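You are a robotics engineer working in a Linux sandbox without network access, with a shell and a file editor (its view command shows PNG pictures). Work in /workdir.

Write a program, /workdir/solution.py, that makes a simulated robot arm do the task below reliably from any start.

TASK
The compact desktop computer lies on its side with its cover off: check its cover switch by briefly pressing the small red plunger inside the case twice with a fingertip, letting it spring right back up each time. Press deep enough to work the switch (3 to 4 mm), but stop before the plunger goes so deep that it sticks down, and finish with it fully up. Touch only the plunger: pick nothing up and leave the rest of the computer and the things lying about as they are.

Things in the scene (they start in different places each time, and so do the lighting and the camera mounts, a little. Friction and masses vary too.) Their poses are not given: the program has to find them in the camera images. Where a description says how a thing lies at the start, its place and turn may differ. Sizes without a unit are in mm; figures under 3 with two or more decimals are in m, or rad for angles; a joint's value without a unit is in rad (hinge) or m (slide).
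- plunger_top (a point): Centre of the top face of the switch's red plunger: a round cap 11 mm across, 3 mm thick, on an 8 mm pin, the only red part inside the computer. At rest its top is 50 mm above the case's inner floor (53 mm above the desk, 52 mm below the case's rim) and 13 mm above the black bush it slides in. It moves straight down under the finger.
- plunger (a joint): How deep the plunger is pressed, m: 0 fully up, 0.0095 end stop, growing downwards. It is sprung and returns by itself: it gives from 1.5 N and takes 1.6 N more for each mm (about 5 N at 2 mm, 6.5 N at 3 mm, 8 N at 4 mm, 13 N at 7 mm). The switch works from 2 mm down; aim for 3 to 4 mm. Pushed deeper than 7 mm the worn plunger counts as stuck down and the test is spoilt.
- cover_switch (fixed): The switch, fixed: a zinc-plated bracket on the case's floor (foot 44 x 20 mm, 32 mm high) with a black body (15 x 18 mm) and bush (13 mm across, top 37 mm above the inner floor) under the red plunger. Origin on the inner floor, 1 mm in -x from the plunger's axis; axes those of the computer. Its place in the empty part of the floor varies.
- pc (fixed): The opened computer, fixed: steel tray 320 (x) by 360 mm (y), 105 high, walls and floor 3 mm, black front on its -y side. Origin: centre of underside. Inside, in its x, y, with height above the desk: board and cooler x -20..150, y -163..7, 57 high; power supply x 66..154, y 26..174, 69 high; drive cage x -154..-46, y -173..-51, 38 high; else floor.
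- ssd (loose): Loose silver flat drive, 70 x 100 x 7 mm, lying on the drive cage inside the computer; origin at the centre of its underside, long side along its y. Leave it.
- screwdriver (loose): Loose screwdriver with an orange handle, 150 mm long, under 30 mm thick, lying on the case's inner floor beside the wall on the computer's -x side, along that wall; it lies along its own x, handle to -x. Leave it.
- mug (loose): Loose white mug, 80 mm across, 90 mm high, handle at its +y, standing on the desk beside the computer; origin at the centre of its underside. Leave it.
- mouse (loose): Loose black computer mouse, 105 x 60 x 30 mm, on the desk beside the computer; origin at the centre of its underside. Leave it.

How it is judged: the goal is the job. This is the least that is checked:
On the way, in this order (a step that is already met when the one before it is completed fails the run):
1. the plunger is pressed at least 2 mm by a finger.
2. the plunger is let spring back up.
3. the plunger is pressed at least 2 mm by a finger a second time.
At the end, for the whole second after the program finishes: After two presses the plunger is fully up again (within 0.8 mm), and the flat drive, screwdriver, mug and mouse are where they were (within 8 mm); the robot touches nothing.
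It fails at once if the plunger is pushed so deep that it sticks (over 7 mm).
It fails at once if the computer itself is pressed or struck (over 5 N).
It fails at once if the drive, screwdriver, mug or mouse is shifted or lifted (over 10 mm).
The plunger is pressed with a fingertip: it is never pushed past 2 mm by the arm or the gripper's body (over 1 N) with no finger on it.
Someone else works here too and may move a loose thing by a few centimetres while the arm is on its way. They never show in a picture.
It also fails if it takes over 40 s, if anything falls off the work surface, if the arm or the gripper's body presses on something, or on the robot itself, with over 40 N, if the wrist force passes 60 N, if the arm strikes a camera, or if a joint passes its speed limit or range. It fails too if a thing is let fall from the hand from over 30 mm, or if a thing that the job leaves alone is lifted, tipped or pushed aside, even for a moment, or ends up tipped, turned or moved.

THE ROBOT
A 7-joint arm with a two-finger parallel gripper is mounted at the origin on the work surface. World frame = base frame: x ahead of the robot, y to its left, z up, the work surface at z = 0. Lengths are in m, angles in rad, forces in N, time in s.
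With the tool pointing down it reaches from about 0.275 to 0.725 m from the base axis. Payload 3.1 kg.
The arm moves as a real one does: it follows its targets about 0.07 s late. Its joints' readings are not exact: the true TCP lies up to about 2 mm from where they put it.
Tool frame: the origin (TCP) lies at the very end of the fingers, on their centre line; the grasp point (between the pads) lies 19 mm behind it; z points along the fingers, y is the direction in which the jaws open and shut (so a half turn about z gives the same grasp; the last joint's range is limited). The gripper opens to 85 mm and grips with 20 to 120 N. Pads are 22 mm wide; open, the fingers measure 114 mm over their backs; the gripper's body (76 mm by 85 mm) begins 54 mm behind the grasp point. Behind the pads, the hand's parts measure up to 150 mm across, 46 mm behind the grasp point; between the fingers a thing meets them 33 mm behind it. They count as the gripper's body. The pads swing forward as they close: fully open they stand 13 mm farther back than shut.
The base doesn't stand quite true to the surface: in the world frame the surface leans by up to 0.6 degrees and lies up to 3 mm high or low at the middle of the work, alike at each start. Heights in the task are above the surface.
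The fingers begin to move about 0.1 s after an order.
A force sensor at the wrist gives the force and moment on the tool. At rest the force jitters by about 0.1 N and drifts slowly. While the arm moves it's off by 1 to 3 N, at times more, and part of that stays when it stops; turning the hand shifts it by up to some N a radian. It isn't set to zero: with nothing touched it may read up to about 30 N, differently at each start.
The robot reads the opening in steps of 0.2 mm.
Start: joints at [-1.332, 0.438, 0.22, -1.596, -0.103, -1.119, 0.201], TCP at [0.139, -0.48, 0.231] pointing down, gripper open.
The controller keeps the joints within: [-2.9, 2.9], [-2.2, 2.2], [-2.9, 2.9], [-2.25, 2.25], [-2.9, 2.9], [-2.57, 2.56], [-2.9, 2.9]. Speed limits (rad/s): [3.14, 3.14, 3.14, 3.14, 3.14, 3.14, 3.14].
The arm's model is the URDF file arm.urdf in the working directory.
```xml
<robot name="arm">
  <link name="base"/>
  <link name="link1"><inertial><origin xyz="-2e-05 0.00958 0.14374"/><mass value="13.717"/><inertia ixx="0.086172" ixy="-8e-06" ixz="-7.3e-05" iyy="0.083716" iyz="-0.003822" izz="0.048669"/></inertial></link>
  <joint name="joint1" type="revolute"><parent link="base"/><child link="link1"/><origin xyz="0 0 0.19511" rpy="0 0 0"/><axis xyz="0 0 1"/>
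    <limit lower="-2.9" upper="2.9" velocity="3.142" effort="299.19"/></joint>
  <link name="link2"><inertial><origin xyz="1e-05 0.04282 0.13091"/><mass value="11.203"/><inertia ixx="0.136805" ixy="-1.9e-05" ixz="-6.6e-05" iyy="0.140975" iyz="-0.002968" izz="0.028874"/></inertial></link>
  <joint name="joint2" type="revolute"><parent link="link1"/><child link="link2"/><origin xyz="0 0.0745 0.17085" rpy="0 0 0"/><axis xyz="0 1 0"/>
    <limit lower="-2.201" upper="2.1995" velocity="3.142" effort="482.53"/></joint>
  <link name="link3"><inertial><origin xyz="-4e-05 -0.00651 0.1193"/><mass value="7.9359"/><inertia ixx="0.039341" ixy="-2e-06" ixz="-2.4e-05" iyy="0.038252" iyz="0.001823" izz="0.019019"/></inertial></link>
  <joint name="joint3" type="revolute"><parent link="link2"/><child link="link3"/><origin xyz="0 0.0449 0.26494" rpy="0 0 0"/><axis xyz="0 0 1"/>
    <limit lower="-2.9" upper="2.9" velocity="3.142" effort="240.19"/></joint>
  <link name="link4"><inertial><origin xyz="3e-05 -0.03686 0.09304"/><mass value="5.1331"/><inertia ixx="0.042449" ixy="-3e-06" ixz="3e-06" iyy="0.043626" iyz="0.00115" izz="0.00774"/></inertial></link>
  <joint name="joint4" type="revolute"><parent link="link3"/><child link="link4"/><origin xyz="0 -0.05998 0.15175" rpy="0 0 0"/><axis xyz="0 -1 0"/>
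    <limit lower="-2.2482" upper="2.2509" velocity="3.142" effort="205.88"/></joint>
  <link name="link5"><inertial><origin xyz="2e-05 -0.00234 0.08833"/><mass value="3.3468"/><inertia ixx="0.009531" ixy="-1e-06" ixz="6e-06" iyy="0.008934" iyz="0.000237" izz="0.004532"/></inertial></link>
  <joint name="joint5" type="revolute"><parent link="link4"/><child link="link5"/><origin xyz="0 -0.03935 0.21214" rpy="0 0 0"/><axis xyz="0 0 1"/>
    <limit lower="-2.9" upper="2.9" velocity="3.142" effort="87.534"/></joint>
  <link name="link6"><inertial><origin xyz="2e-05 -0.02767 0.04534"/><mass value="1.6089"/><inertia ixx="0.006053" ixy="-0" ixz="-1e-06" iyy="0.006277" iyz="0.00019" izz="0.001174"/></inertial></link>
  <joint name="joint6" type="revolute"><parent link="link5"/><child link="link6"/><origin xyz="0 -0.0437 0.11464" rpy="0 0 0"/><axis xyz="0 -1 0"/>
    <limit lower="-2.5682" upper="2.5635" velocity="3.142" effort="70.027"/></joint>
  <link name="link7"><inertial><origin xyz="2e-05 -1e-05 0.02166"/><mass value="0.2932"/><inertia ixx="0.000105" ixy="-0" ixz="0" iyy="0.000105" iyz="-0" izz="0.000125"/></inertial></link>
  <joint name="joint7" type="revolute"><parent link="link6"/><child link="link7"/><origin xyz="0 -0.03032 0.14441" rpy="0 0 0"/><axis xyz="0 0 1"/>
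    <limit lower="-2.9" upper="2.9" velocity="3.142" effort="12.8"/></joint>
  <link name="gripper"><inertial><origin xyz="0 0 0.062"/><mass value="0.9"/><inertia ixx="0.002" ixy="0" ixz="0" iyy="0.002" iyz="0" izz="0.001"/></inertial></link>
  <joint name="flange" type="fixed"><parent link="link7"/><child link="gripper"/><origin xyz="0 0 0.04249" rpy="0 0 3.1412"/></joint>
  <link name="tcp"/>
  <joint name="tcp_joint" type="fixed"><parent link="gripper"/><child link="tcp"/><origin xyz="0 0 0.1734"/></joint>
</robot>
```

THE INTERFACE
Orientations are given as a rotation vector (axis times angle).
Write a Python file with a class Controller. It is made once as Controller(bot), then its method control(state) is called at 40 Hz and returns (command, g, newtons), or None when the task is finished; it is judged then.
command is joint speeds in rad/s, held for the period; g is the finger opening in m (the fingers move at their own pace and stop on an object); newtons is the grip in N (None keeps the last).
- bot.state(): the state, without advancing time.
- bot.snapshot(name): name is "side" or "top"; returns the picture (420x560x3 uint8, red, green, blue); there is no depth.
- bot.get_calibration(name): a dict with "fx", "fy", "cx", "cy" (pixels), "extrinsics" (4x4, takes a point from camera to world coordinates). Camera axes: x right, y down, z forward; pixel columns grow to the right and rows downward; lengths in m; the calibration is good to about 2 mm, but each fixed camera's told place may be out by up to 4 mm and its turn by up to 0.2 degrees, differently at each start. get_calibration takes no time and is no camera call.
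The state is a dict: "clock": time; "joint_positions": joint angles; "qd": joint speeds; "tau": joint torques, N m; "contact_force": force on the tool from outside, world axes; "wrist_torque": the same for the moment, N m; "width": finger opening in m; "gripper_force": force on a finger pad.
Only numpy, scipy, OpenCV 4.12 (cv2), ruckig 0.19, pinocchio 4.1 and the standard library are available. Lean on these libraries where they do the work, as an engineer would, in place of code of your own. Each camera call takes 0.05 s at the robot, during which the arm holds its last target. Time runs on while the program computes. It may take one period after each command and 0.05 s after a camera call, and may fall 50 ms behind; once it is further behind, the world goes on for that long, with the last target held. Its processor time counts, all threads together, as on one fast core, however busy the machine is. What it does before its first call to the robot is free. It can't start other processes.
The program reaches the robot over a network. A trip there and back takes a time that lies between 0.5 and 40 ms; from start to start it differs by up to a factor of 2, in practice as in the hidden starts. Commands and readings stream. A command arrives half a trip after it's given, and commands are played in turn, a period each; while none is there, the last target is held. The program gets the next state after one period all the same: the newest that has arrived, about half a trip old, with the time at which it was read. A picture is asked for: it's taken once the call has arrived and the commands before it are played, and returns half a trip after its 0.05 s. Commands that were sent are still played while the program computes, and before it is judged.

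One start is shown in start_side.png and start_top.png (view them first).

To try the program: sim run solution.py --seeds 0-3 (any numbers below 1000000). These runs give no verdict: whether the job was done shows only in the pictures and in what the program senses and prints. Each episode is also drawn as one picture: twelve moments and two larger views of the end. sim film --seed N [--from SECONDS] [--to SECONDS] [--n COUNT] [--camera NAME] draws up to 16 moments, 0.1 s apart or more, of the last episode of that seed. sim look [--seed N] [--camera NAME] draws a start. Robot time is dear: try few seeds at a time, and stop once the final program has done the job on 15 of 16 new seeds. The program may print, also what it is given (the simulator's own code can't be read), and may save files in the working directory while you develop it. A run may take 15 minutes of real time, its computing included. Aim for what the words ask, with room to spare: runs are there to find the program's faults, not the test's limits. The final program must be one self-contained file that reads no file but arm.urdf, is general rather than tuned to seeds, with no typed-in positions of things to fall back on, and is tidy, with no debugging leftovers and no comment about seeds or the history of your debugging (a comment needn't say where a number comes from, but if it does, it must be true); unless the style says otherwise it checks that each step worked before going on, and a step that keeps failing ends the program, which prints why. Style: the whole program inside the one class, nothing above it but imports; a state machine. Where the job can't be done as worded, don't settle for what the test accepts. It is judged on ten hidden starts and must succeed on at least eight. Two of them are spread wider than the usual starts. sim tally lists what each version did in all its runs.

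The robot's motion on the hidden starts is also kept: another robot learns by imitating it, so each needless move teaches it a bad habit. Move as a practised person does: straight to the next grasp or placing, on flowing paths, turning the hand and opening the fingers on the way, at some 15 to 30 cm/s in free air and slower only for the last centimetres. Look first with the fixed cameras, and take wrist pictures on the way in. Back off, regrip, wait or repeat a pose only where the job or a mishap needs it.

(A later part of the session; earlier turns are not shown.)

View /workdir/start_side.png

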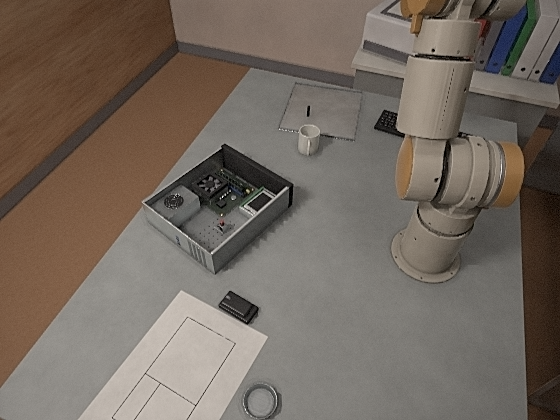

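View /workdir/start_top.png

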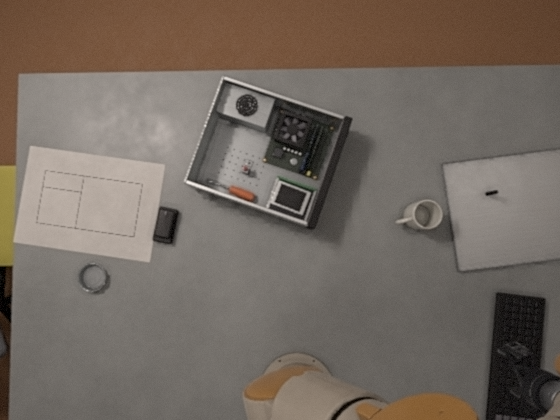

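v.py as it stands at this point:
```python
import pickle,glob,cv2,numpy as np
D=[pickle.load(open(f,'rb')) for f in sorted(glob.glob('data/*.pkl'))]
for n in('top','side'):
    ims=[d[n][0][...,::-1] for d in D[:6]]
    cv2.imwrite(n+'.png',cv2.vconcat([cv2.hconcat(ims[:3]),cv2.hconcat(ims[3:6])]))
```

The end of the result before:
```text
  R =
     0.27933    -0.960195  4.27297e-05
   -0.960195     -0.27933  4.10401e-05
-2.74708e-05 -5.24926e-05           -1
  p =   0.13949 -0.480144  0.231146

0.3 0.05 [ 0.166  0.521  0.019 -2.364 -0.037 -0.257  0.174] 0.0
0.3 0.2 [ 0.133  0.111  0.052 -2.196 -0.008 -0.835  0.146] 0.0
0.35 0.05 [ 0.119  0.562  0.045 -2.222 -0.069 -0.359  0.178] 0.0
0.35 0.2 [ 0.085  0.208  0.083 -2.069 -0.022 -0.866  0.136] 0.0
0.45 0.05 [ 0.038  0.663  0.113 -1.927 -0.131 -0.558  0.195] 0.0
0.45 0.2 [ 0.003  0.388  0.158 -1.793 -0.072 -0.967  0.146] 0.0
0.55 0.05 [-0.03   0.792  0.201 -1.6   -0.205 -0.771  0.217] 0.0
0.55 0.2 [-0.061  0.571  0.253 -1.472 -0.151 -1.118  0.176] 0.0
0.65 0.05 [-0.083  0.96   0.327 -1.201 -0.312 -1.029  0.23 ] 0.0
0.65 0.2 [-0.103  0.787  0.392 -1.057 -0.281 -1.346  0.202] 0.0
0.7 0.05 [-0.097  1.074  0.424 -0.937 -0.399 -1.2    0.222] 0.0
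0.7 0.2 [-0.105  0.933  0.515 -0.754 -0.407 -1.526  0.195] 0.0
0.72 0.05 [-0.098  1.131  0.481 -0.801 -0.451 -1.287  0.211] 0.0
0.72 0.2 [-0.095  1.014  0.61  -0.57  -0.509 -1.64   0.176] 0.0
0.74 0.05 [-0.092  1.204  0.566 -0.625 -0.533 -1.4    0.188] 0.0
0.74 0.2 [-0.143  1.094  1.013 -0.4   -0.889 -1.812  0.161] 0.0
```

```bash
cd /workdir; cat > solution.py <<'E'
import cv2
import numpy as np
import pinocchio as pin
from ruckig import InputParameter, OutputParameter, Ruckig
from scipy.interpolate import BSpline
from scipy.ndimage import median_filter


class Controller:
    """Presses the cover switch's plunger twice with the tips of the shut fingers.

    States: look -> approach -> feel -> press -> release -> press -> release -> leave.
    The cameras give the plunger's place; its height and depth come from the wrist force.
    Units are m, rad, N and s.
    """

    DT = 0.025
    UP = np.array([0.0, 0.0, 1.0])

    # The plunger.
    TOP_HEIGHT = 0.053
    RED_HEIGHT = {"top": 0.052, "side": 0.050}  # middle of the red that each camera sees
    PRELOAD = 1.5
    STIFFNESS = 1600.0
    DEPTH = 0.0035

    # Motion.
    CARRY_HEIGHT = 0.17
    INNER_RADIUS = 0.40
    STANDOFF = 0.014
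    SEARCH_DEPTH = 0.007
    LIFT = 0.003
    FREE_SPEED = 0.28
    FEEL_SPEED = 0.012
    PRESS_SPEED = 0.025
    GRIP = 20.0

    def __init__(self, bot):
        self.bot = bot
        self.model = pin.buildModelFromUrdf("arm.urdf")
        self.data = self.model.createData()
        self.tcp = self.model.getFrameId("tcp")
        self.otg = Ruckig(1, self.DT)
        self.motion = InputParameter(1)
        self.step = OutputParameter(1)
        self.phase = self.look
        self.since = 0.0
        self.q = None
        self.looks = 0
        self.presses = 0
        self.samples = []

    def control(self, state):
        self.clock = state["clock"]
        self.width = state["width"]
        self.tip = self.pose(np.asarray(state["joint_positions"])).translation
        self.force = np.asarray(state["contact_force"])
        if self.q is None:
            self.q = np.array(state["joint_positions"])
            self.start = self.pose(self.q)
            self.goal = self.start.copy()
        self.phase()
        if self.phase is None:
            return None
        return self.joint_speeds(), 0.0, self.GRIP

    def enter(self, phase):
        self.phase = phase
        self.since = self.clock

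    def look(self):
        spot = self.find_plunger()
        self.plan_approach(spot)
        self.enter(self.approach)

    def approach(self):
        done = self.advance(self.lengths[-1], self.FREE_SPEED, 0.5, self.FEEL_SPEED)
        s = self.motion.current_position[0]
        self.goal.translation = self.path(np.interp(s, self.lengths, self.knots)) - max(s - self.lengths[-1], 0) * self.UP
        share = min(s / (0.8 * self.lengths[-1]), 1.0)
        self.goal.rotation = pin.exp3(self.turn * share**2 * (3 - 2 * share)) @ self.start.rotation
        if done:
            self.motion.current_position = [self.goal.translation[2]]
            self.motion.current_velocity = [-self.motion.current_velocity[0]]
            self.motion.current_acceleration = [0.0]
            self.enter(self.feel)

    def feel(self):
        self.samples.append(self.force[2])
        self.move_to_height(self.TOP_HEIGHT - self.SEARCH_DEPTH, self.FEEL_SPEED)
        if len(self.samples) > 8:
            self.zero = np.median(self.samples[-8:-3])
            load = self.force[2] - self.zero
            if load > 1.8:
                self.top = self.tip[2] + (load - self.PRELOAD) / self.STIFFNESS
                self.enter(self.press)
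        if self.clock - self.since > 3:
            self.enter(self.leave)

    def press(self):
        self.move_to_height(self.top - self.DEPTH, self.PRESS_SPEED)
        if self.clock - self.since > 0.9:
            self.presses += 1
            self.enter(self.release)

    def release(self):
        self.move_to_height(self.top + self.LIFT, 0.04)
        if self.clock - self.since > 0.7:
            self.enter(self.press if self.presses < 2 else self.leave)

    def leave(self):
        if self.move_to_height(0.13, 0.2):
            self.enter(None)

    # Motion.

    def pose(self, q):
        pin.framesForwardKinematics(self.model, self.data, q)
        return self.data.oMf[self.tcp].copy()

    def joint_speeds(self):
        q = self.q.copy()
        for _ in range(3):
            now = self.pose(q)
            error = np.r_[self.goal.translation - now.translation, pin.log3(self.goal.rotation @ now.rotation.T)]
            jac = pin.computeFrameJacobian(self.model, self.data, q, self.tcp, pin.LOCAL_WORLD_ALIGNED)
            q += jac.T @ np.linalg.solve(jac @ jac.T + 1e-4 * np.eye(6), error)
        speeds = (q - self.q) / self.DT
        speeds /= max(1.0, np.abs(speeds).max() / 2.0)
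        self.q += speeds * self.DT
        return speeds

    def advance(self, target, speed, accel, end_speed=0.0):
        m = self.motion
        m.target_position, m.target_velocity = [target], [end_speed]
        m.max_velocity, m.max_acceleration, m.max_jerk = [speed], [accel], [8 * accel]
        self.otg.update(m, self.step)
        self.step.pass_to_input(m)
        return self.step.time >= self.step.trajectory.duration

    def move_to_height(self, height, speed):
        done = self.advance(height, speed, 0.5)
        self.goal.translation = np.r_[self.goal.translation[:2], self.motion.current_position]
        return done

    def plan_approach(self, spot):
        start = self.start.translation
        above = np.r_[spot, self.CARRY_HEIGHT]
        middle = (start + above) / 2
        middle[:2] *= max(1.0, self.INNER_RADIUS / np.linalg.norm(middle[:2]))
        back = (middle - above) / np.linalg.norm(middle - above)
        points = [start, middle, above + 0.10 * back, above, above - 0.06 * self.UP, np.r_[spot, self.TOP_HEIGHT + self.STANDOFF]]
        self.path = BSpline([0, 0, 0, 0, 1, 2, 3, 3, 3, 3], np.array(points), 3)
        self.knots = np.linspace(0, 3, 1500)
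        self.lengths = np.r_[0, np.cumsum(np.linalg.norm(np.diff(self.path(self.knots), axis=0), axis=1))]
        sight = spot - np.asarray(self.bot.get_calibration("side")["extrinsics"])[:2, 3]
        sight = np.r_[sight / np.linalg.norm(sight), 0]
        sight *= np.copysign(1, sight @ self.start.rotation[:, 0])
        down = np.column_stack([sight, np.cross(-self.UP, sight), -self.UP])
        self.turn = pin.log3(down @ self.start.rotation.T)

    # Vision.

    def red_dots(self, name):
        cal = self.bot.get_calibration(name)
        camera = np.asarray(cal["extrinsics"])
        image = cv2.GaussianBlur(self.bot.snapshot(name).astype(np.float32), (0, 0), 1.0)
        red = image[..., 0] - image[..., 1]
        yellow = image[..., 1] - image[..., 2]
        contrast = red - cv2.blur(red, (15, 15))
        peaks = (contrast > 6) & (contrast == cv2.dilate(contrast, np.ones((7, 7))))
        rows, cols = np.mgrid[-7:8, -7:8]
        radius = np.hypot(rows, cols)
        ring = (radius > 5.5) & (radius < 7.5)
        dots = []
        for v, u in np.argwhere(peaks[7:-7, 7:-7]) + 7:
            window = np.s_[v - 7:v + 8, u - 7:u + 8]
            patch = red[window] - np.median(red[window][ring])
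            strength = patch[7, 7]
            tint = yellow[v, u] - np.median(yellow[window][ring])
            if strength < 9 or abs(tint) > 0.3 * strength or np.percentile(patch[ring], 85) > 0.35 * strength:
                continue
            weight = np.maximum(patch - 0.35 * strength, 0) * (radius < 4.5)
            x = u + np.average(cols, weights=weight)
            y = v + np.average(rows, weights=weight)
            ray = camera[:3, :3] @ [(x - cal["cx"]) / cal["fx"], (y - cal["cy"]) / cal["fy"], 1.0]
            point = camera[:3, 3] + ray * (self.RED_HEIGHT[name] - camera[2, 3]) / ray[2]
            if point[0] > 0 and 0.25 < np.linalg.norm(point[:2]) < 0.78:
                ray /= np.linalg.norm(ray)
                dots.append((strength, point[:2], np.eye(2) - np.outer(ray[:2], ray[:2])))
        return sorted(dots, key=lambda dot: -dot[0])

    def find_plunger(self):
        a, b = self.red_dots("top"), self.red_dots("side")
        print([d[:2] for d in a], [d[:2] for d in b])
        a, b = a[0], b[0]
        return np.linalg.solve(a[2] + 0.6 * b[2], a[2] @ a[1] + 0.6 * b[2] @ b[1])
E
cat > logtail.py <<'E'

import pickle, time
_C = Controller
class Controller(_C):
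    def __init__(s, bot):
        s.L=[]; s.pics={}
        class B:
            def snapshot(_,n):
                im=bot.snapshot(n); s.pics[n]=[im]; s.pics['c'+n]=bot.get_calibration(n); return im
            get_calibration=staticmethod(bot.get_calibration); state=staticmethod(bot.state)
        super().__init__(B())
    def control(s, st):
        r=super().control(st)
        s.L.append(dict(t=st['clock'],ph=getattr(s.phase,'__name__','end'),tip=s.tip.copy(),goal=s.goal.translation.copy(),R=s.goal.rotation.copy(),F=np.array(st['contact_force']),M=np.array(st['wrist_torque']),w=st['width'],q=np.array(st['joint_positions']),qc=s.q.copy()))
        if r is None: pickle.dump((s.L,s.pics),open(f'logs/{time.time_ns()}.pkl','wb'))
        return r
E
mkdir -p logs; python - <<'E'
import pickle,glob,numpy as np,time
np.set_printoptions(precision=4,suppress=True,linewidth=160)
from solution import Controller
for f in sorted(glob.glob('data/*.pkl')):
    d=pickle.load(open(f,'rb'))
    class B:
        snapshot=staticmethod(lambda n:d[n][0]);get_calibration=staticmethod(lambda n:d['c'+n])
    c=Controller(B);t=time.time();c.control(d['st']);print(time.time()-t,c.path(3),c.lengths[-1],c.turn)
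P=c.path(c.knots[::75]);print(np.c_[np.linalg.norm(P[:,:2]-P[-1,:2],axis=1),P[:,2]])
E
cat solution.py logtail.py > dev.py; sim run dev.py --seeds 0-1
```

```text
[(np.float32(34.671974), array([0.5501, 0.0748]))] [(np.float32(23.985897), array([0.5503, 0.0722]))]
0.009625434875488281 [0.55   0.0741 0.067 ] 0.7721978951322856 [-0.0009  0.0011  0.1447]
[(np.float32(27.175755), array([ 0.6463, -0.0462]))] [(np.float32(23.267872), array([ 0.6477, -0.0383]))]
0.00847482681274414 [ 0.6472 -0.044   0.067 ] 0.7518681643288121 [-0.0009  0.0011  0.1859]
[(np.float32(29.329018), array([0.6885, 0.0956]))] [(np.float32(29.045742), array([0.679 , 0.1016]))]
0.007076740264892578 [0.6855 0.0968 0.067 ] 0.8760879691859702 [-0.001   0.0011  0.2985]
[(np.float32(25.287395), array([ 0.5595, -0.116 ]))] [(np.float32(22.167873), array([ 0.5584, -0.1143]))]
0.00879049301147461 [ 0.5592 -0.1156  0.067 ] 0.6395475469041739 [-0.0009  0.0012  0.0927]
[(np.float32(28.3354), array([0.4611, 0.158 ]))] [(np.float32(32.900684), array([0.4614, 0.1605]))]
0.007326841354370117 [0.4613 0.1587 0.067 ] 0.8028780247403093 [-0.0009  0.0012  0.1053]
[(np.float32(23.492004), array([0.5672, 0.0671]))] [(np.float32(19.14442), array([0.5692, 0.0735]))]
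0.006825923919677734 [0.5682 0.069  0.067 ] 0.7790847378267457 [-0.0009  0.0011  0.1576]
[[0.6959 0.2311]
 [0.5537 0.2186]
 [0.4382 0.2085]
 [0.3457 0.2004]
 [0.2725 0.1939]
 [0.2152 0.1889]
 [0.17   0.1849]
 [0.1334 0.1817]
 [0.1029 0.1789]
 [0.0778 0.1762]
 [0.0574 0.1732]
 [0.0412 0.1695]
 [0.0286 0.1648]
 [0.0191 0.1588]
 [0.012  0.151 ]
 [0.0069 0.1415]
 [0.0035 0.1301]
 [0.0014 0.1169]
 [0.0004 0.102 ]
 [0.     0.0852]]
seed 0: ran (10.74 s)
  peaks (forces smoothed over 0.04 s; joint_speed as a share of its limit): {'wrist_N': 7.04, 'joint_speed': 0.3}
  printed:
    [(np.float32(29.329018), array([0.68853909, 0.09563762]))] [(np.float32(29.170773), array([0.67895099, 0.10167603]))]
seed 1: ran (10.38 s)
  peaks (forces smoothed over 0.04 s; joint_speed as a share of its limit): {'wrist_N': 8.23, 'joint_speed': 0.22}
  printed:
    [(np.float32(34.671974), array([0.55008564, 0.07481251]))] [(np.float32(24.162987), array([0.55053064, 0.07178169]))]
seed 0 drawn, picture: /workdir/pics/film_8_0.png
seed 1 drawn, picture: /workdir/pics/film_8_1.png
2 run
```

```bash
cd /workdir; cat > plot.py <<'E'
import pickle,glob,sys,numpy as np
np.set_printoptions(precision=2,suppress=True,linewidth=200)
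for f in sorted(glob.glob('logs/*.pkl'))[-int(sys.argv[1]):]:
    L,_=pickle.load(open(f,'rb'))
    i0=[l['ph'] for l in L].index('feel')
    F0,M0=L[i0+10]['F'],L[i0+10]['M']
    print(f,L[0]['F']-F0)
    for i,l in enumerate(L):
        if i<i0-12 and i%12: continue
        print(f"{l['t']:.3f} {l['ph']:8s} z {l['tip'][2]*1e3:.2f} g {l['goal'][2]*1e3:.2f}",(l['tip']-l['goal'])[:2]*1e3,l['F']-F0,(l['M']-M0)*10,round(l['w'],4))
E
python plot.py 1
```

View /workdir/pics/film_8_0.png

```text
logs/1799213079822150028.pkl [ 0.38  0.09 -0.15]
0.000 approach z 231.10 g 231.10 [0. 0.] [ 0.38  0.09 -0.15] [ 0.56 -0.06  0.25] 0.0855
0.425 approach z 232.41 g 229.99 [-7.97 -9.78] [-1.19 -0.98  0.9 ] [-0.11  0.71  0.27] 0.0614
0.725 approach z 228.24 g 225.53 [-17.49 -18.59] [-1.49 -1.73 -0.39] [0.29 0.43 0.27] 0.0149
1.025 approach z 222.86 g 219.12 [-21.43 -21.5 ] [ 2.12  1.13 -0.19] [0.57 0.09 0.25] 0.0
1.325 approach z 216.26 g 212.67 [-19.92 -20.33] [-1.18  0.34 -0.71] [0.35 0.16 0.2 ] 0.0
1.625 approach z 210.69 g 206.22 [-19.73 -20.57] [0.25 1.35 1.05] [0.4  0.22 0.23] 0.0
1.925 approach z 204.81 g 199.77 [-21.62 -20.19] [ 1.53  0.72 -0.24] [0.22 0.2  0.13] 0.0
2.225 approach z 198.42 g 193.32 [-19.96 -20.72] [-0.9  -0.33  0.35] [0.08 0.22 0.14] 0.0
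2.525 approach z 191.80 g 186.88 [-20.08 -20.83] [-1.63 -0.37 -0.31] [-0.04  0.13  0.07] 0.0
2.825 approach z 185.05 g 180.42 [-20.19 -20.96] [-0.35  1.    0.05] [-0.13  0.12  0.06] 0.0
3.125 approach z 177.66 g 171.40 [-19.93 -20.88] [ 0.08  0.47 -0.49] [-0.13  0.06 -0.03] 0.0
3.425 approach z 145.96 g 118.34 [-2.86 -1.38] [0.55 1.64 2.08] [ 1.11 -0.98  0.04] 0.0
3.625 approach z 100.08 g 83.47 [-0.42  2.38] [-0.54 -0.4  -2.08] [-0.27 -0.2  -0.01] 0.0
3.650 approach z 95.94 g 80.51 [-0.4   1.88] [-0.71 -0.09 -1.43] [-0.19  0.03  0.05] 0.0
3.675 approach z 92.11 g 77.86 [-0.37  1.51] [-1.01 -0.45 -0.89] [-0.15  0.11  0.04] 0.0
3.700 approach z 88.60 g 75.53 [-0.25  1.24] [-0.11 -0.5  -0.39] [-0.21  0.04  0.  ] 0.0
3.725 approach z 85.38 g 73.50 [-0.07  1.02] [-0.99 -0.03 -0.49] [-0.1  -0.07 -0.  ] 0.0
3.750 approach z 82.37 g 71.79 [0.06 0.84] [ 0.09  0.25 -1.  ] [-0.06 -0.06  0.04] 0.0
3.775 approach z 79.58 g 70.40 [0.12 0.65] [ 0.3  -0.41 -0.13] [-0.1 -0.1  0. ] 0.0
3.800 approach z 77.03 g 69.31 [0.12 0.45] [ 0.47 -0.24 -0.27] [-0.1  -0.07  0.04] 0.0
3.825 approach z 74.79 g 68.50 [0.1  0.25] [ 0.87 -0.1  -0.65] [-0.07 -0.13 -0.06] 0.0
3.850 approach z 72.88 g 67.92 [0.07 0.07] [ 0.53 -0.04 -0.59] [-0.14  0.03 -0.01] 0.0
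3.875 approach z 71.29 g 67.49 [ 0.05 -0.09] [ 0.51  0.44 -0.64] [-0.09 -0.05 -0.08] 0.0
3.900 approach z 70.05 g 67.15 [ 0.04 -0.23] [ 0.2  -0.28 -1.54] [-0.05  0.02  0.01] 0.0
3.925 feel     z 69.14 g 66.85 [ 0.06 -0.34] [-0.33  0.42 -1.1 ] [-0.03  0.04 -0.01] 0.0
3.950 feel     z 68.53 g 66.55 [ 0.13 -0.44] [-0.15  0.46 -0.98] [-0.07  0.09  0.05] 0.0
3.975 feel     z 68.18 g 66.25 [ 0.24 -0.5 ] [-0.17  0.09 -0.53] [-0.09  0.08 -0.04] 0.0
4.000 feel     z 68.00 g 65.95 [ 0.41 -0.52] [-0.57  0.54 -0.51] [-0.05  0.03  0.05] 0.0
4.025 feel     z 67.91 g 65.65 [ 0.6  -0.54] [-0.23  0.59 -0.15] [0.05 0.04 0.03] 0.0
4.050 feel     z 67.82 g 65.35 [ 0.78 -0.53] [ 0.01  0.33 -0.12] [ 0.07 -0.07  0.04] 0.0
4.075 feel     z 67.68 g 65.05 [ 0.92 -0.55] [0.09 0.31 0.2 ] [ 0.01 -0.03  0.02] 0.0
4.100 feel     z 67.46 g 64.75 [ 1.   -0.59] [ 0.07  0.15 -0.09] [ 0.16 -0.06  0.05] 0.0
4.125 feel     z 67.14 g 64.45 [ 1.01 -0.63] [ 0.07 -0.14 -0.15] [ 0.03 -0.09  0.07] 0.0
4.150 feel     z 66.76 g 64.15 [ 0.96 -0.71] [ 0.01  0.17 -0.16] [ 0.05 -0.11  0.04] 0.0
4.175 feel     z 66.33 g 63.85 [ 0.89 -0.78] [0. 0. 0.] [0. 0. 0.] 0.0
4.200 feel     z 65.88 g 63.55 [ 0.79 -0.85] [0.26 0.04 0.11] [ 0.03 -0.05  0.06] 0.0
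4.225 feel     z 65.42 g 63.25 [ 0.7  -0.89] [ 0.27 -0.2  -0.02] [-0.1  -0.07  0.05] 0.0
4.250 feel     z 64.97 g 62.95 [ 0.61 -0.93] [ 0.23 -0.1   0.08] [-0.06 -0.07  0.01] 0.0
4.275 feel     z 64.54 g 62.65 [ 0.55 -0.94] [0.35 0.08 0.04] [-0.03 -0.02  0.05] 0.0
4.300 feel     z 64.12 g 62.35 [ 0.49 -0.98] [ 0.25  0.09 -0.17] [-0.07 -0.    0.01] 0.0
4.325 feel     z 63.73 g 62.05 [ 0.46 -1.01] [-0.24  0.22 -0.54] [-0.04  0.04  0.06] 0.0
4.350 feel     z 63.36 g 61.75 [ 0.44 -1.05] [-0.   -0.16 -0.66] [-0.03  0.1  -0.01] 0.0
4.375 feel     z 63.01 g 61.45 [ 0.42 -1.09] [-0.28  0.45 -0.42] [-0.04  0.02 -0.02] 0.0
4.400 feel     z 62.66 g 61.15 [ 0.41 -1.13] [-0.48  0.32 -0.31] [-0.11  0.06 -0.03] 0.0
4.425 feel     z 62.34 g 60.85 [ 0.42 -1.18] [-0.32  0.22 -0.45] [-0.04 -0.08  0.01] 0.0
4.450 feel     z 62.00 g 60.55 [ 0.41 -1.22] [ 0.2   0.39 -0.61] [-0.11 -0.04 -0.02] 0.0
4.475 feel     z 61.70 g 60.25 [ 0.41 -1.22] [ 0.28  0.44 -0.58] [-0.17 -0.01 -0.  ] 0.0
4.500 feel     z 61.38 g 59.95 [ 0.39 -1.13] [ 0.22  0.05 -0.36] [-0.15 -0.05 -0.11] 0.0
4.525 feel     z 61.06 g 59.65 [ 0.36 -0.99] [ 0.18  0.51 -0.27] [-0.12 -0.   -0.1 ] 0.0
4.550 feel     z 60.74 g 59.35 [ 0.33 -0.83] [ 0.36  0.62 -0.25] [-0.01 -0.04  0.01] 0.0
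4.575 feel     z 60.43 g 59.05 [ 0.31 -0.68] [ 0.03  0.35 -0.46] [ 0.07  0.02 -0.04] 0.0
4.600 feel     z 60.11 g 58.75 [ 0.28 -0.59] [ 0.24  0.48 -0.21] [-0.03 -0.04  0.01] 0.0
4.625 feel     z 59.80 g 58.45 [ 0.27 -0.57] [ 0.04 -0.03 -0.25] [ 0.04  0.   -0.05] 0.0
4.650 feel     z 59.49 g 58.15 [ 0.27 -0.58] [ 0.15  0.27 -0.35] [-0.06  0.03 -0.04] 0.0
4.675 feel     z 59.19 g 57.85 [ 0.27 -0.62] [-0.14 -0.02 -0.42] [-0.01 -0.02  0.02] 0.0
4.700 feel     z 58.88 g 57.55 [ 0.28 -0.67] [-0.24  0.04 -0.09] [-0.09 -0.13  0.04] 0.0
4.725 feel     z 58.58 g 57.25 [ 0.28 -0.72] [ 0.16  0.23 -0.22] [-0.07  0.04 -0.05] 0.0
4.750 feel     z 58.28 g 56.95 [ 0.29 -0.76] [-0.13 -0.28  0.15] [-0.01 -0.07 -0.03] 0.0
4.775 feel     z 57.97 g 56.65 [ 0.3  -0.79] [-0.25 -0.23 -0.21] [-0.09 -0.04  0.08] 0.0
4.800 feel     z 57.67 g 56.35 [ 0.3  -0.82] [-0.09  0.09 -0.52] [-0.07  0.03 -0.01] 0.0
4.825 feel     z 57.36 g 56.05 [ 0.3  -0.83] [-0.05  0.2  -0.56] [-0.07 -0.04  0.03] 0.0
4.850 feel     z 57.06 g 55.75 [ 0.3  -0.85] [ 0.09 -0.24 -0.43] [ 0.02 -0.02  0.01] 0.0
4.875 feel     z 56.76 g 55.45 [ 0.3  -0.86] [-0.03 -0.16 -0.28] [-0.07  0.11 -0.02] 0.0
4.900 feel     z 56.45 g 55.15 [ 0.29 -0.87] [ 0.19  0.09 -0.2 ] [-0.09  0.06  0.02] 0.0
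4.925 feel     z 56.15 g 54.85 [ 0.29 -0.88] [ 0.07  0.21 -0.17] [ 0.03 -0.03  0.05] 0.0
4.950 feel     z 55.84 g 54.55 [ 0.29 -0.88] [ 0.16  0.4  -0.33] [-0.04  0.01  0.02] 0.0
4.975 feel     z 55.54 g 54.25 [ 0.29 -0.87] [-0.03 -0.04 -0.5 ] [-0.03  0.11  0.05] 0.0
5.000 feel     z 55.25 g 53.95 [ 0.3  -0.89] [ 0.08  0.05 -0.22] [-0.04  0.04 -0.08] 0.0
5.025 feel     z 54.94 g 53.65 [ 0.3  -0.89] [-0.02  0.18 -0.52] [-0.08  0.    0.02] 0.0
5.050 feel     z 54.65 g 53.35 [ 0.3  -0.89] [-0.13  0.04 -0.2 ] [-0.01 -0.03 -0.04] 0.0
5.075 feel     z 54.34 g 53.05 [ 0.29 -0.9 ] [ 0.11 -0.16 -0.58] [-0.06 -0.07 -0.06] 0.0
5.100 feel     z 54.05 g 52.75 [ 0.3  -0.89] [-0.36  0.17 -0.59] [ 0.02 -0.01 -0.04] 0.0
5.125 feel     z 53.74 g 52.45 [ 0.29 -0.9 ] [-0.73  0.04 -0.51] [-0.13  0.   -0.03] 0.0
5.150 feel     z 53.44 g 52.15 [ 0.3 -0.9] [-0.67 -0.07 -0.67] [-0.02  0.04  0.03] 0.0
5.175 feel     z 53.14 g 51.85 [ 0.29 -0.9 ] [-0.32 -0.53 -0.3 ] [-0.04 -0.01  0.01] 0.0
5.200 feel     z 52.84 g 51.55 [ 0.29 -0.91] [-0.22 -0.31 -0.47] [-0.11 -0.07 -0.02] 0.0
5.225 feel     z 52.55 g 51.25 [ 0.3  -0.91] [ 0.23 -0.2  -0.07] [-0.09 -0.02 -0.02] 0.0
5.250 press    z 52.26 g 50.95 [ 0.3 -0.9] [-0.34 -0.54  1.42] [ 0.25  0.32 -0.11] 0.0
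5.275 press    z 52.01 g 50.64 [ 0.3  -0.89] [-0.62 -0.04  1.69] [0.32 1.23 0.01] 0.0
5.300 press    z 51.81 g 50.28 [ 0.32 -0.9 ] [-0.53  0.28  1.87] [ 0.39  1.76 -0.  ] 0.0
5.325 press    z 51.58 g 49.88 [ 0.32 -0.9 ] [-0.9   0.3   2.12] [ 0.37  2.16 -0.04] 0.0
5.350 press    z 51.32 g 49.52 [ 0.32 -0.9 ] [-0.96  0.53  3.3 ] [ 0.21  2.37 -0.02] 0.0
5.375 press    z 51.03 g 49.25 [ 0.32 -0.91] [-1.38  0.61  3.37] [0.41 2.88 0.01] 0.0
5.400 press    z 50.73 g 49.11 [ 0.32 -0.9 ] [-1.86  0.8   3.35] [0.56 3.43 0.05] 0.0
5.425 press    z 50.40 g 49.07 [ 0.33 -0.9 ] [-1.91  0.42  4.21] [ 0.48  3.77 -0.03] 0.0
5.450 press    z 50.05 g 49.07 [ 0.33 -0.91] [-1.9   0.28  5.01] [0.45 3.85 0.01] 0.0
5.475 press    z 49.72 g 49.07 [ 0.32 -0.9 ] [-1.72  0.34  5.36] [ 0.53  3.52 -0.04] 0.0
5.500 press    z 49.47 g 49.07 [ 0.32 -0.89] [-1.78  0.22  5.39] [0.59 3.22 0.  ] 0.0
5.525 press    z 49.34 g 49.07 [ 0.32 -0.9 ] [-1.48  0.25  5.75] [ 0.81  3.28 -0.06] 0.0
5.550 press    z 49.32 g 49.07 [ 0.32 -0.89] [-1.53  0.41  6.11] [0.89 3.58 0.01] 0.0
5.575 press    z 49.37 g 49.07 [ 0.34 -0.91] [-1.82  0.54  5.69] [0.87 4.07 0.01] 0.0
5.600 press    z 49.42 g 49.07 [ 0.34 -0.9 ] [-2.2   0.2   5.77] [ 0.68  4.49 -0.03] 0.0
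5.625 press    z 49.43 g 49.07 [ 0.34 -0.9 ] [-2.12  0.5   5.9 ] [0.37 4.51 0.04] 0.0
5.650 press    z 49.39 g 49.07 [ 0.33 -0.89] [-2.08  0.41  6.05] [ 0.4   4.11 -0.04] 0.0
5.675 press    z 49.35 g 49.07 [ 0.32 -0.9 ] [-1.47  0.44  5.94] [ 0.69  3.85 -0.  ] 0.0
5.700 press    z 49.34 g 49.07 [ 0.33 -0.91] [-1.94  0.65  5.76] [ 1.02  3.89 -0.1 ] 0.0
5.725 press    z 49.37 g 49.07 [ 0.33 -0.9 ] [-1.78  0.41  6.01] [ 0.94  4.14 -0.05] 0.0
5.750 press    z 49.40 g 49.07 [ 0.33 -0.89] [-1.87  0.28  5.8 ] [ 0.62  4.35 -0.05] 0.0
5.775 press    z 49.40 g 49.07 [ 0.32 -0.91] [-1.85  0.24  6.12] [ 0.3   4.21 -0.01] 0.0
5.800 press    z 49.39 g 49.07 [ 0.33 -0.9 ] [-1.86  0.37  5.75] [ 0.4   4.13 -0.01] 0.0
5.825 press    z 49.37 g 49.07 [ 0.34 -0.9 ] [-1.81  0.4   5.77] [ 0.79  4.05 -0.01] 0.0
5.850 press    z 49.36 g 49.07 [ 0.33 -0.9 ] [-1.81  0.55  5.8 ] [ 1.01  4.13 -0.04] 0.0
5.875 press    z 49.37 g 49.07 [ 0.33 -0.89] [-1.84  0.36  5.89] [0.82 4.08 0.05] 0.0
5.900 press    z 49.39 g 49.07 [ 0.33 -0.89] [-1.87  0.31  5.92] [ 0.53  4.13 -0.05] 0.0
5.925 press    z 49.39 g 49.07 [ 0.34 -0.89] [-1.75  0.38  5.91] [ 0.35  4.18 -0.06] 0.0
5.950 press    z 49.39 g 49.07 [ 0.33 -0.9 ] [-1.71  0.33  5.86] [0.55 4.22 0.  ] 0.0
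5.975 press    z 49.38 g 49.07 [ 0.33 -0.91] [-1.87  0.5   5.98] [ 0.82  4.16 -0.04] 0.0
6.000 press    z 49.37 g 49.07 [ 0.33 -0.89] [-1.58  0.56  5.99] [0.91 4.05 0.  ] 0.0
6.025 press    z 49.37 g 49.07 [ 0.33 -0.9 ] [-1.76  0.54  5.95] [0.78 4.11 0.06] 0.0
6.050 press    z 49.38 g 49.07 [ 0.33 -0.9 ] [-1.9   0.27  5.93] [ 0.55  4.1  -0.05] 0.0
6.075 press    z 49.39 g 49.07 [ 0.33 -0.89] [-1.94  0.32  5.99] [0.59 4.19 0.02] 0.0
6.100 press    z 49.38 g 49.07 [ 0.33 -0.9 ] [-1.86  0.66  6.04] [ 0.69  4.17 -0.05] 0.0
6.125 press    z 49.38 g 49.07 [ 0.34 -0.9 ] [-1.86  0.5   5.84] [ 0.79  4.14 -0.11] 0.0
6.150 release  z 49.37 g 49.07 [ 0.33 -0.89] [-1.67  0.4   5.71] [0.82 4.07 0.02] 0.0
6.175 release  z 49.38 g 49.08 [ 0.34 -0.9 ] [-1.85  0.46  5.92] [ 0.72  4.07 -0.03] 0.0
6.200 release  z 49.38 g 49.15 [ 0.33 -0.9 ] [-1.81  0.47  5.93] [ 0.58  4.14 -0.  ] 0.0
6.225 release  z 49.38 g 49.35 [ 0.32 -0.89] [-1.97  0.37  5.65] [0.63 4.1  0.03] 0.0
6.250 release  z 49.39 g 49.74 [ 0.34 -0.91] [-1.93  0.48  5.88] [0.69 4.12 0.04] 0.0
6.275 release  z 49.38 g 50.33 [ 0.33 -0.89] [-1.85  0.48  5.97] [ 0.69  4.14 -0.03] 0.0
6.300 release  z 49.37 g 51.08 [ 0.33 -0.9 ] [-1.89  0.44  5.85] [ 0.72  4.11 -0.  ] 0.0
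6.325 release  z 49.37 g 51.92 [ 0.33 -0.9 ] [-1.81  0.23  5.87] [ 0.75  4.01 -0.04] 0.0
6.350 release  z 49.39 g 52.79 [ 0.34 -0.9 ] [-1.8   0.53  6.01] [0.68 4.12 0.03] 0.0
6.375 release  z 49.38 g 53.62 [ 0.33 -0.9 ] [-1.68  0.55  5.63] [0.69 4.13 0.01] 0.0
6.400 release  z 49.38 g 54.36 [ 0.33 -0.9 ] [-1.9   0.34  5.77] [ 0.72  4.16 -0.01] 0.0
6.425 release  z 49.38 g 54.94 [ 0.33 -0.9 ] [-1.91  0.42  5.61] [ 0.66  4.15 -0.03] 0.0
6.450 release  z 49.38 g 55.31 [ 0.32 -0.9 ] [-1.67  0.65  5.78] [0.87 3.66 0.02] 0.0
6.475 release  z 49.41 g 55.50 [ 0.29 -0.91] [-0.59  1.38  5.83] [2.1  1.07 0.03] 0.0
6.500 release  z 49.55 g 55.56 [ 0.26 -0.94] [0.64 1.76 5.22] [ 3.42 -1.84  0.  ] 0.0
6.525 release  z 49.82 g 55.57 [ 0.25 -0.94] [0.93 1.72 4.76] [ 4.26 -2.6   0.  ] 0.0
6.550 release  z 50.19 g 55.57 [ 0.26 -0.95] [0.48 1.87 4.61] [ 4.55 -1.92 -0.02] 0.0
6.575 release  z 50.47 g 55.57 [ 0.26 -0.95] [0.38 2.23 4.39] [ 4.76 -1.47 -0.01] 0.0
6.600 release  z 50.60 g 55.57 [ 0.26 -0.95] [0.92 2.35 4.22] [ 4.84 -2.04  0.03] 0.0
6.625 release  z 50.60 g 55.57 [ 0.24 -0.97] [1.65 2.94 3.97] [ 5.72 -4.04  0.04] 0.0
6.650 release  z 50.63 g 55.57 [ 0.2  -1.01] [2.86 3.44 3.37] [ 6.61 -5.52  0.02] 0.0
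6.675 release  z 50.79 g 55.57 [ 0.03 -1.21] [2.34 2.91 3.63] [ 5.85 -4.89  0.04] 0.0
6.700 release  z 51.07 g 55.57 [-0.16 -1.46] [2.5  2.61 3.34] [ 5.2  -4.26  0.09] 0.0
6.725 release  z 51.43 g 55.57 [-0.31 -1.68] [1.99 2.25 2.92] [ 4.74 -3.41  0.04] 0.0
6.750 release  z 51.77 g 55.57 [-0.47 -1.84] [1.61 1.55 2.28] [ 3.14 -3.27  0.01] 0.0
6.775 release  z 52.10 g 55.57 [-0.6 -1.9] [1.32 0.63 1.48] [ 1.46 -3.14 -0.02] 0.0
6.800 release  z 52.41 g 55.57 [-0.75 -1.94] [1.11 0.32 0.22] [ 0.32 -1.41  0.08] 0.0
6.825 release  z 52.61 g 55.57 [-1.12 -1.96] [-0.02 -0.05 -0.19] [-0.05  0.24 -0.04] 0.0
6.850 release  z 52.78 g 55.57 [-1.29 -1.86] [ 0.11 -0.04 -0.11] [-0.04  0.22  0.02] 0.0
6.875 press    z 52.97 g 55.57 [-1.3  -1.65] [ 0.07  0.15 -0.14] [ 0.09 -0.06 -0.01] 0.0
6.900 press    z 53.21 g 55.56 [-1.28 -1.42] [-0.54  0.12  0.43] [0.04 0.09 0.  ] 0.0
6.925 press    z 53.48 g 55.49 [-1.16 -1.2 ] [-0.4   0.63  0.08] [ 0.12 -0.1   0.01] 0.0
6.950 press    z 53.72 g 55.29 [-1.05 -1.01] [-0.1   0.42  0.21] [ 0.12 -0.16 -0.04] 0.0
6.975 press    z 53.91 g 54.92 [-1.01 -0.9 ] [-0.07  0.33  0.07] [0.08 0.02 0.01] 0.0
7.000 press    z 54.07 g 54.40 [-0.97 -0.83] [-0.16  0.5  -0.16] [ 0.03  0.04 -0.04] 0.0
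7.025 press    z 54.17 g 53.80 [-0.92 -0.79] [ 0.05  0.15 -0.4 ] [-0.04 -0.01  0.04] 0.0
7.050 press    z 54.21 g 53.17 [-0.88 -0.78] [ 0.06 -0.03 -0.05] [ 0.02 -0.09 -0.06] 0.0
7.075 press    z 54.17 g 52.55 [-0.91 -0.77] [ 0.03  0.15 -0.13] [ 0.05 -0.09 -0.02] 0.0
7.100 press    z 54.10 g 51.92 [-0.98 -0.78] [-0.08  0.45 -0.19] [ 0.05  0.02 -0.04] 0.0
7.125 press    z 54.03 g 51.30 [-1.03 -0.78] [-0.29  0.09 -0.34] [ 0.04 -0.02  0.07] 0.0
7.150 press    z 54.03 g 50.67 [-1.02 -0.79] [-0.2  0.3 -0.4] [ 0.09  0.03 -0.08] 0.0
7.175 press    z 54.09 g 50.09 [-0.98 -0.8 ] [-0.26  0.47 -0.35] [ 0.   -0.02 -0.07] 0.0
7.200 press    z 54.15 g 49.61 [-0.88 -0.76] [-0.5   0.18 -0.19] [-0.08  0.34  0.05] 0.0
7.225 press    z 54.16 g 49.28 [-0.52 -0.56] [-0.21  0.22 -0.28] [-0.16  0.18 -0.02] 0.0
7.250 press    z 54.12 g 49.12 [ 0.01 -0.24] [-0.14  0.38 -0.73] [-0.14 -0.06 -0.  ] 0.0
7.275 press    z 53.99 g 49.07 [0.52 0.1 ] [ 0.29  0.07 -0.3 ] [ 0.02 -0.22 -0.02] 0.0
7.300 press    z 53.65 g 49.07 [0.81 0.41] [ 0.42  0.11 -0.04] [-0.05 -0.33 -0.05] 0.0
7.325 press    z 53.12 g 49.07 [0.82 0.63] [0.8  0.37 0.01] [-0.07 -0.21  0.02] 0.0
7.350 press    z 52.46 g 49.07 [0.6  0.75] [0.56 0.25 0.27] [-0.07  0.01 -0.04] 0.0
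7.375 press    z 51.92 g 49.07 [0.54 0.77] [1.44 0.   1.26] [-0.84 -1.88  0.02] -0.0
7.400 press    z 51.63 g 49.07 [0.54 0.76] [ 0.71 -0.04  2.43] [-0.62 -1.75  0.03] -0.0
7.425 press    z 51.47 g 49.07 [0.55 0.75] [0.23 0.35 2.41] [ 0.28 -0.87 -0.03] -0.0
7.450 press    z 51.34 g 49.07 [0.55 0.77] [0.49 0.1  2.92] [-0.42 -0.76 -0.01] -0.0
7.475 press    z 51.16 g 49.07 [0.54 0.77] [0.74 0.03 2.93] [-0.68 -1.37  0.01] -0.0
7.500 press    z 50.96 g 49.07 [0.54 0.75] [0.63 0.44 3.46] [ 0.79 -1.09 -0.04] -0.0
7.525 press    z 50.79 g 49.07 [0.54 0.74] [0.56 1.28 3.5 ] [ 2.01 -0.7   0.04] -0.0
7.550 press    z 50.65 g 49.07 [0.55 0.73] [0.47 1.69 4.  ] [ 2.85 -0.36 -0.01] -0.0
7.575 press    z 50.52 g 49.07 [0.54 0.72] [0.43 2.14 3.96] [ 3.67 -0.31  0.03] -0.0
7.600 press    z 50.40 g 49.07 [0.55 0.71] [0.32 2.43 4.18] [ 4.59 -0.42 -0.02] -0.0
7.625 press    z 50.26 g 49.07 [0.55 0.7 ] [0.26 2.87 4.05] [ 5.39 -0.42  0.  ] -0.0
7.650 press    z 50.14 g 49.07 [0.54 0.7 ] [0.32 2.88 4.66] [ 5.91 -0.54  0.06] -0.0
7.675 press    z 50.04 g 49.07 [0.53 0.7 ] [0.27 3.32 4.79] [ 6.42 -0.44  0.03] -0.0
7.700 press    z 49.96 g 49.07 [0.53 0.69] [0.36 3.6  4.89] [ 6.98 -0.51  0.04] -0.0
7.725 press    z 49.90 g 49.07 [0.54 0.68] [0.17 3.9  4.98] [ 7.66 -0.47 -0.01] -0.0
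7.750 press    z 49.82 g 49.07 [0.53 0.68] [0.25 4.2  5.04] [ 8.13 -0.45  0.01] -0.0
7.775 release  z 49.76 g 49.07 [0.53 0.68] [0.52 4.28 5.11] [ 8.24 -0.66  0.06] -0.0
7.800 release  z 49.72 g 49.08 [0.53 0.67] [0.73 4.43 5.23] [ 8.31 -0.7  -0.01] -0.0
7.825 release  z 49.71 g 49.15 [0.54 0.67] [0.51 4.31 5.19] [ 8.5  -0.61  0.06] -0.0
7.850 release  z 49.71 g 49.35 [0.53 0.67] [0.45 4.23 5.16] [ 8.46 -0.57 -0.  ] -0.0
7.875 release  z 49.71 g 49.74 [0.53 0.67] [0.53 4.42 5.05] [ 8.34 -0.61  0.04] -0.0
7.900 release  z 49.73 g 50.33 [0.54 0.68] [0.4  4.29 5.18] [ 8.16 -0.59 -0.06] -0.0
7.925 release  z 49.73 g 51.08 [0.54 0.67] [0.49 4.24 5.33] [ 8.2  -0.58  0.08] -0.0
7.950 release  z 49.72 g 51.92 [0.54 0.67] [0.58 4.32 5.29] [ 8.39 -0.6  -0.  ] -0.0
7.975 release  z 49.72 g 52.79 [0.54 0.67] [0.37 4.21 5.21] [ 8.4  -0.57  0.  ] -0.0
8.000 release  z 49.71 g 53.62 [0.53 0.67] [0.5  4.36 5.3 ] [ 8.36 -0.54  0.06] -0.0
8.025 release  z 49.74 g 54.36 [0.55 0.67] [0.22 4.06 5.11] [8.19 0.09 0.09] -0.0
8.050 release  z 49.76 g 54.94 [0.56 0.68] [-0.45  4.47  4.92] [8.25 1.56 0.06] -0.0
8.075 release  z 49.82 g 55.31 [0.57 0.67] [-0.75  4.83  5.09] [8.94 2.5  0.04] -0.0
8.100 release  z 49.89 g 55.50 [0.55 0.65] [-0.04  5.6   5.17] [10.69  0.99  0.06] -0.0
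8.125 release  z 50.04 g 55.56 [0.53 0.55] [0.55 5.34 4.74] [10.37 -1.18  0.05] -0.0
8.150 release  z 50.28 g 55.57 [0.49 0.34] [0.66 4.59 4.28] [ 9.37 -1.86  0.07] -0.0
8.175 release  z 50.63 g 55.57 [0.45 0.09] [0.59 4.74 3.91] [ 8.38 -1.54 -0.02] -0.0
8.200 release  z 51.01 g 55.57 [ 0.38 -0.36] [0.57 3.65 3.5 ] [ 6.97 -1.75  0.  ] 0.0
8.225 release  z 51.34 g 55.57 [ 0.24 -0.84] [0.69 2.89 3.35] [ 5.6  -1.89 -0.04] 0.0
8.250 release  z 51.65 g 55.57 [ 0.12 -1.24] [0.85 1.74 2.56] [ 4.5  -1.69 -0.06] 0.0
8.275 release  z 51.93 g 55.57 [ 0.01 -1.53] [0.86 1.77 1.84] [ 3.64 -1.6   0.02] 0.0
8.300 release  z 52.23 g 55.57 [-0.04 -1.67] [0.89 1.24 1.47] [ 2.86 -1.44 -0.  ] 0.0
8.325 release  z 52.52 g 55.57 [-0.16 -1.83] [ 0.13 -0.71  0.54] [-0.1  -0.15  0.02] 0.0
8.350 release  z 52.74 g 55.57 [-0.34 -1.99] [-0.67 -0.49  0.26] [-0.1   0.22 -0.05] 0.0
8.375 release  z 52.98 g 55.57 [-0.32 -2.07] [-0.12 -0.06 -0.51] [ 0.12 -0.03  0.01] 0.0
8.400 release  z 53.27 g 55.57 [-0.22 -2.22] [-0.09 -0.17  0.05] [ 0.03  0.   -0.01] 0.0
8.425 release  z 53.58 g 55.57 [-0.12 -2.29] [-0.08 -0.23 -0.  ] [-0.19 -0.03  0.06] 0.0
8.450 release  z 53.88 g 55.57 [-0.03 -2.23] [-0.2   0.06  0.22] [-0.12 -0.16 -0.01] 0.0
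8.475 release  z 54.12 g 55.57 [-0.02 -2.06] [-0.19 -0.17  0.13] [-0.12 -0.14 -0.08] 0.0
8.500 leave    z 54.32 g 55.57 [-0.03 -1.79] [ 0.2   0.26 -0.15] [-0.04 -0.06  0.05] 0.0
8.525 leave    z 54.49 g 55.58 [-0.02 -1.5 ] [-0.12  0.52 -0.36] [ 0.04 -0.07 -0.  ] 0.0
8.550 leave    z 54.66 g 55.65 [-0.01 -1.22] [ 0.01  0.21 -0.43] [ 0.14 -0.08  0.02] 0.0
8.575 leave    z 54.82 g 55.85 [ 0.03 -1.  ] [ 0.08  0.17 -0.52] [ 0.15 -0.05  0.03] 0.0
8.600 leave    z 54.96 g 56.24 [ 0.06 -0.85] [ 0.15  0.14 -0.36] [ 0.08 -0.09  0.03] 0.0
8.625 leave    z 55.08 g 56.87 [ 0.08 -0.77] [ 0.15 -0.17 -0.48] [ 0.04 -0.06 -0.09] 0.0
8.650 leave    z 55.20 g 57.81 [ 0.04 -0.76] [ 0.14 -0.36 -0.63] [ 0.06 -0.09  0.05] 0.0
8.675 leave    z 55.34 g 59.06 [-0.07 -0.76] [ 0.14 -0.14 -0.7 ] [-0.12 -0.14  0.  ] 0.0
8.700 leave    z 55.58 g 60.62 [-0.27 -0.74] [ 0.14 -0.25 -0.45] [-0.1  -0.18  0.02] 0.0
8.725 leave    z 55.99 g 62.50 [-0.54 -0.68] [ 0.58  0.09 -0.5 ] [-0.04 -0.01 -0.03] 0.0
8.750 leave    z 56.70 g 64.69 [-0.79 -0.54] [ 0.54  0.24 -0.96] [-0.07  0.   -0.02] 0.0
8.775 leave    z 57.79 g 67.19 [-0.97 -0.33] [ 1.34 -0.01 -1.26] [-0.07  0.    0.02] 0.0
8.800 leave    z 59.28 g 70.00 [-1.07 -0.09] [ 0.4   0.34 -1.44] [0.03 0.01 0.02] 0.0
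8.825 leave    z 61.22 g 73.12 [-1.06  0.14] [-0.12  0.52 -2.38] [ 0.02 -0.03  0.01] 0.0
8.850 leave    z 63.55 g 76.55 [-0.99  0.35] [-0.86  0.83 -1.82] [ 0.18 -0.08  0.03] 0.0
8.875 leave    z 66.25 g 80.24 [-0.87  0.44] [-0.38  0.29 -2.08] [ 0.23 -0.02  0.01] 0.0
8.900 leave    z 69.30 g 84.13 [-0.73  0.4 ] [ 0.03 -0.5  -1.26] [ 0.02 -0.08 -0.05] 0.0
8.925 leave    z 72.66 g 88.15 [-0.58  0.24] [-0.84 -0.04 -0.1 ] [ 0.04 -0.13 -0.05] 0.0
8.950 leave    z 76.33 g 92.24 [-0.42  0.03] [-1.89 -0.92 -1.53] [-0.04 -0.02  0.  ] 0.0
8.975 leave    z 80.29 g 96.33 [-0.26 -0.2 ] [-0.13 -1.1   0.4 ] [-0.15 -0.14 -0.03] 0.0
9.000 leave    z 84.47 g 100.38 [-0.08 -0.4 ] [-0.24 -0.96  0.38] [-0.13  0.05  0.07] 0.0
9.025 leave    z 88.82 g 104.30 [ 0.12 -0.55] [-0.06 -0.35  0.76] [-0.19  0.01 -0.09] 0.0
9.050 leave    z 93.27 g 108.05 [ 0.34 -0.67] [-1.08 -0.94  0.19] [-0.08  0.03 -0.02] 0.0
9.075 leave    z 97.72 g 111.56 [ 0.57 -0.74] [-0.23 -0.65  0.53] [-0.08 -0.03 -0.04] 0.0
9.100 leave    z 102.10 g 114.77 [ 0.78 -0.78] [-0.75 -0.28 -0.1 ] [-0.05  0.02  0.04] 0.0
9.125 leave    z 106.33 g 117.66 [ 0.97 -0.81] [ 0.4  -0.13  1.  ] [-0.05 -0.04  0.06] 0.0
9.150 leave    z 110.37 g 120.25 [ 1.14 -0.8 ] [0.73 0.11 0.71] [0.03 0.   0.05] 0.0
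9.175 leave    z 114.11 g 122.52 [ 1.29 -0.8 ] [ 0.   -0.15  0.31] [-0.04 -0.05  0.04] 0.0
9.200 leave    z 117.49 g 124.48 [ 1.41 -0.76] [ 0.3  -0.78 -0.07] [-0.01 -0.02  0.02] 0.0
9.225 leave    z 120.47 g 126.12 [ 1.48 -0.74] [-0.43 -0.09 -0.42] [ 0.    0.06 -0.05] 0.0
9.250 leave    z 123.02 g 127.46 [ 1.49 -0.72] [0.2  0.09 0.78] [-0.   -0.02  0.04] 0.0
9.275 leave    z 125.14 g 128.48 [ 1.44 -0.72] [0.23 0.23 1.01] [-0.03  0.03  0.08] 0.0
9.300 leave    z 126.86 g 129.19 [ 1.33 -0.72] [-0.   -0.19 -0.03] [-0.08 -0.11  0.01] 0.0
9.325 leave    z 128.22 g 129.64 [ 1.19 -0.76] [0.44 0.37 0.35] [-0.05  0.07  0.02] 0.0
9.350 leave    z 129.25 g 129.88 [ 1.05 -0.77] [0.54 0.15 0.1 ] [ 0.03 -0.04  0.03] 0.0
9.375 leave    z 129.98 g 129.98 [ 0.93 -0.8 ] [0.21 0.25 0.33] [-0.07  0.05  0.  ] 0.0
9.400 leave    z 130.42 g 130.00 [ 0.8  -0.81] [-0.18  0.09  0.45] [-0.01  0.02  0.03] 0.0
9.425 end      z 130.61 g 130.00 [ 0.69 -0.84] [0.03 0.23 0.31] [-0.1   0.03  0.02] 0.0
```

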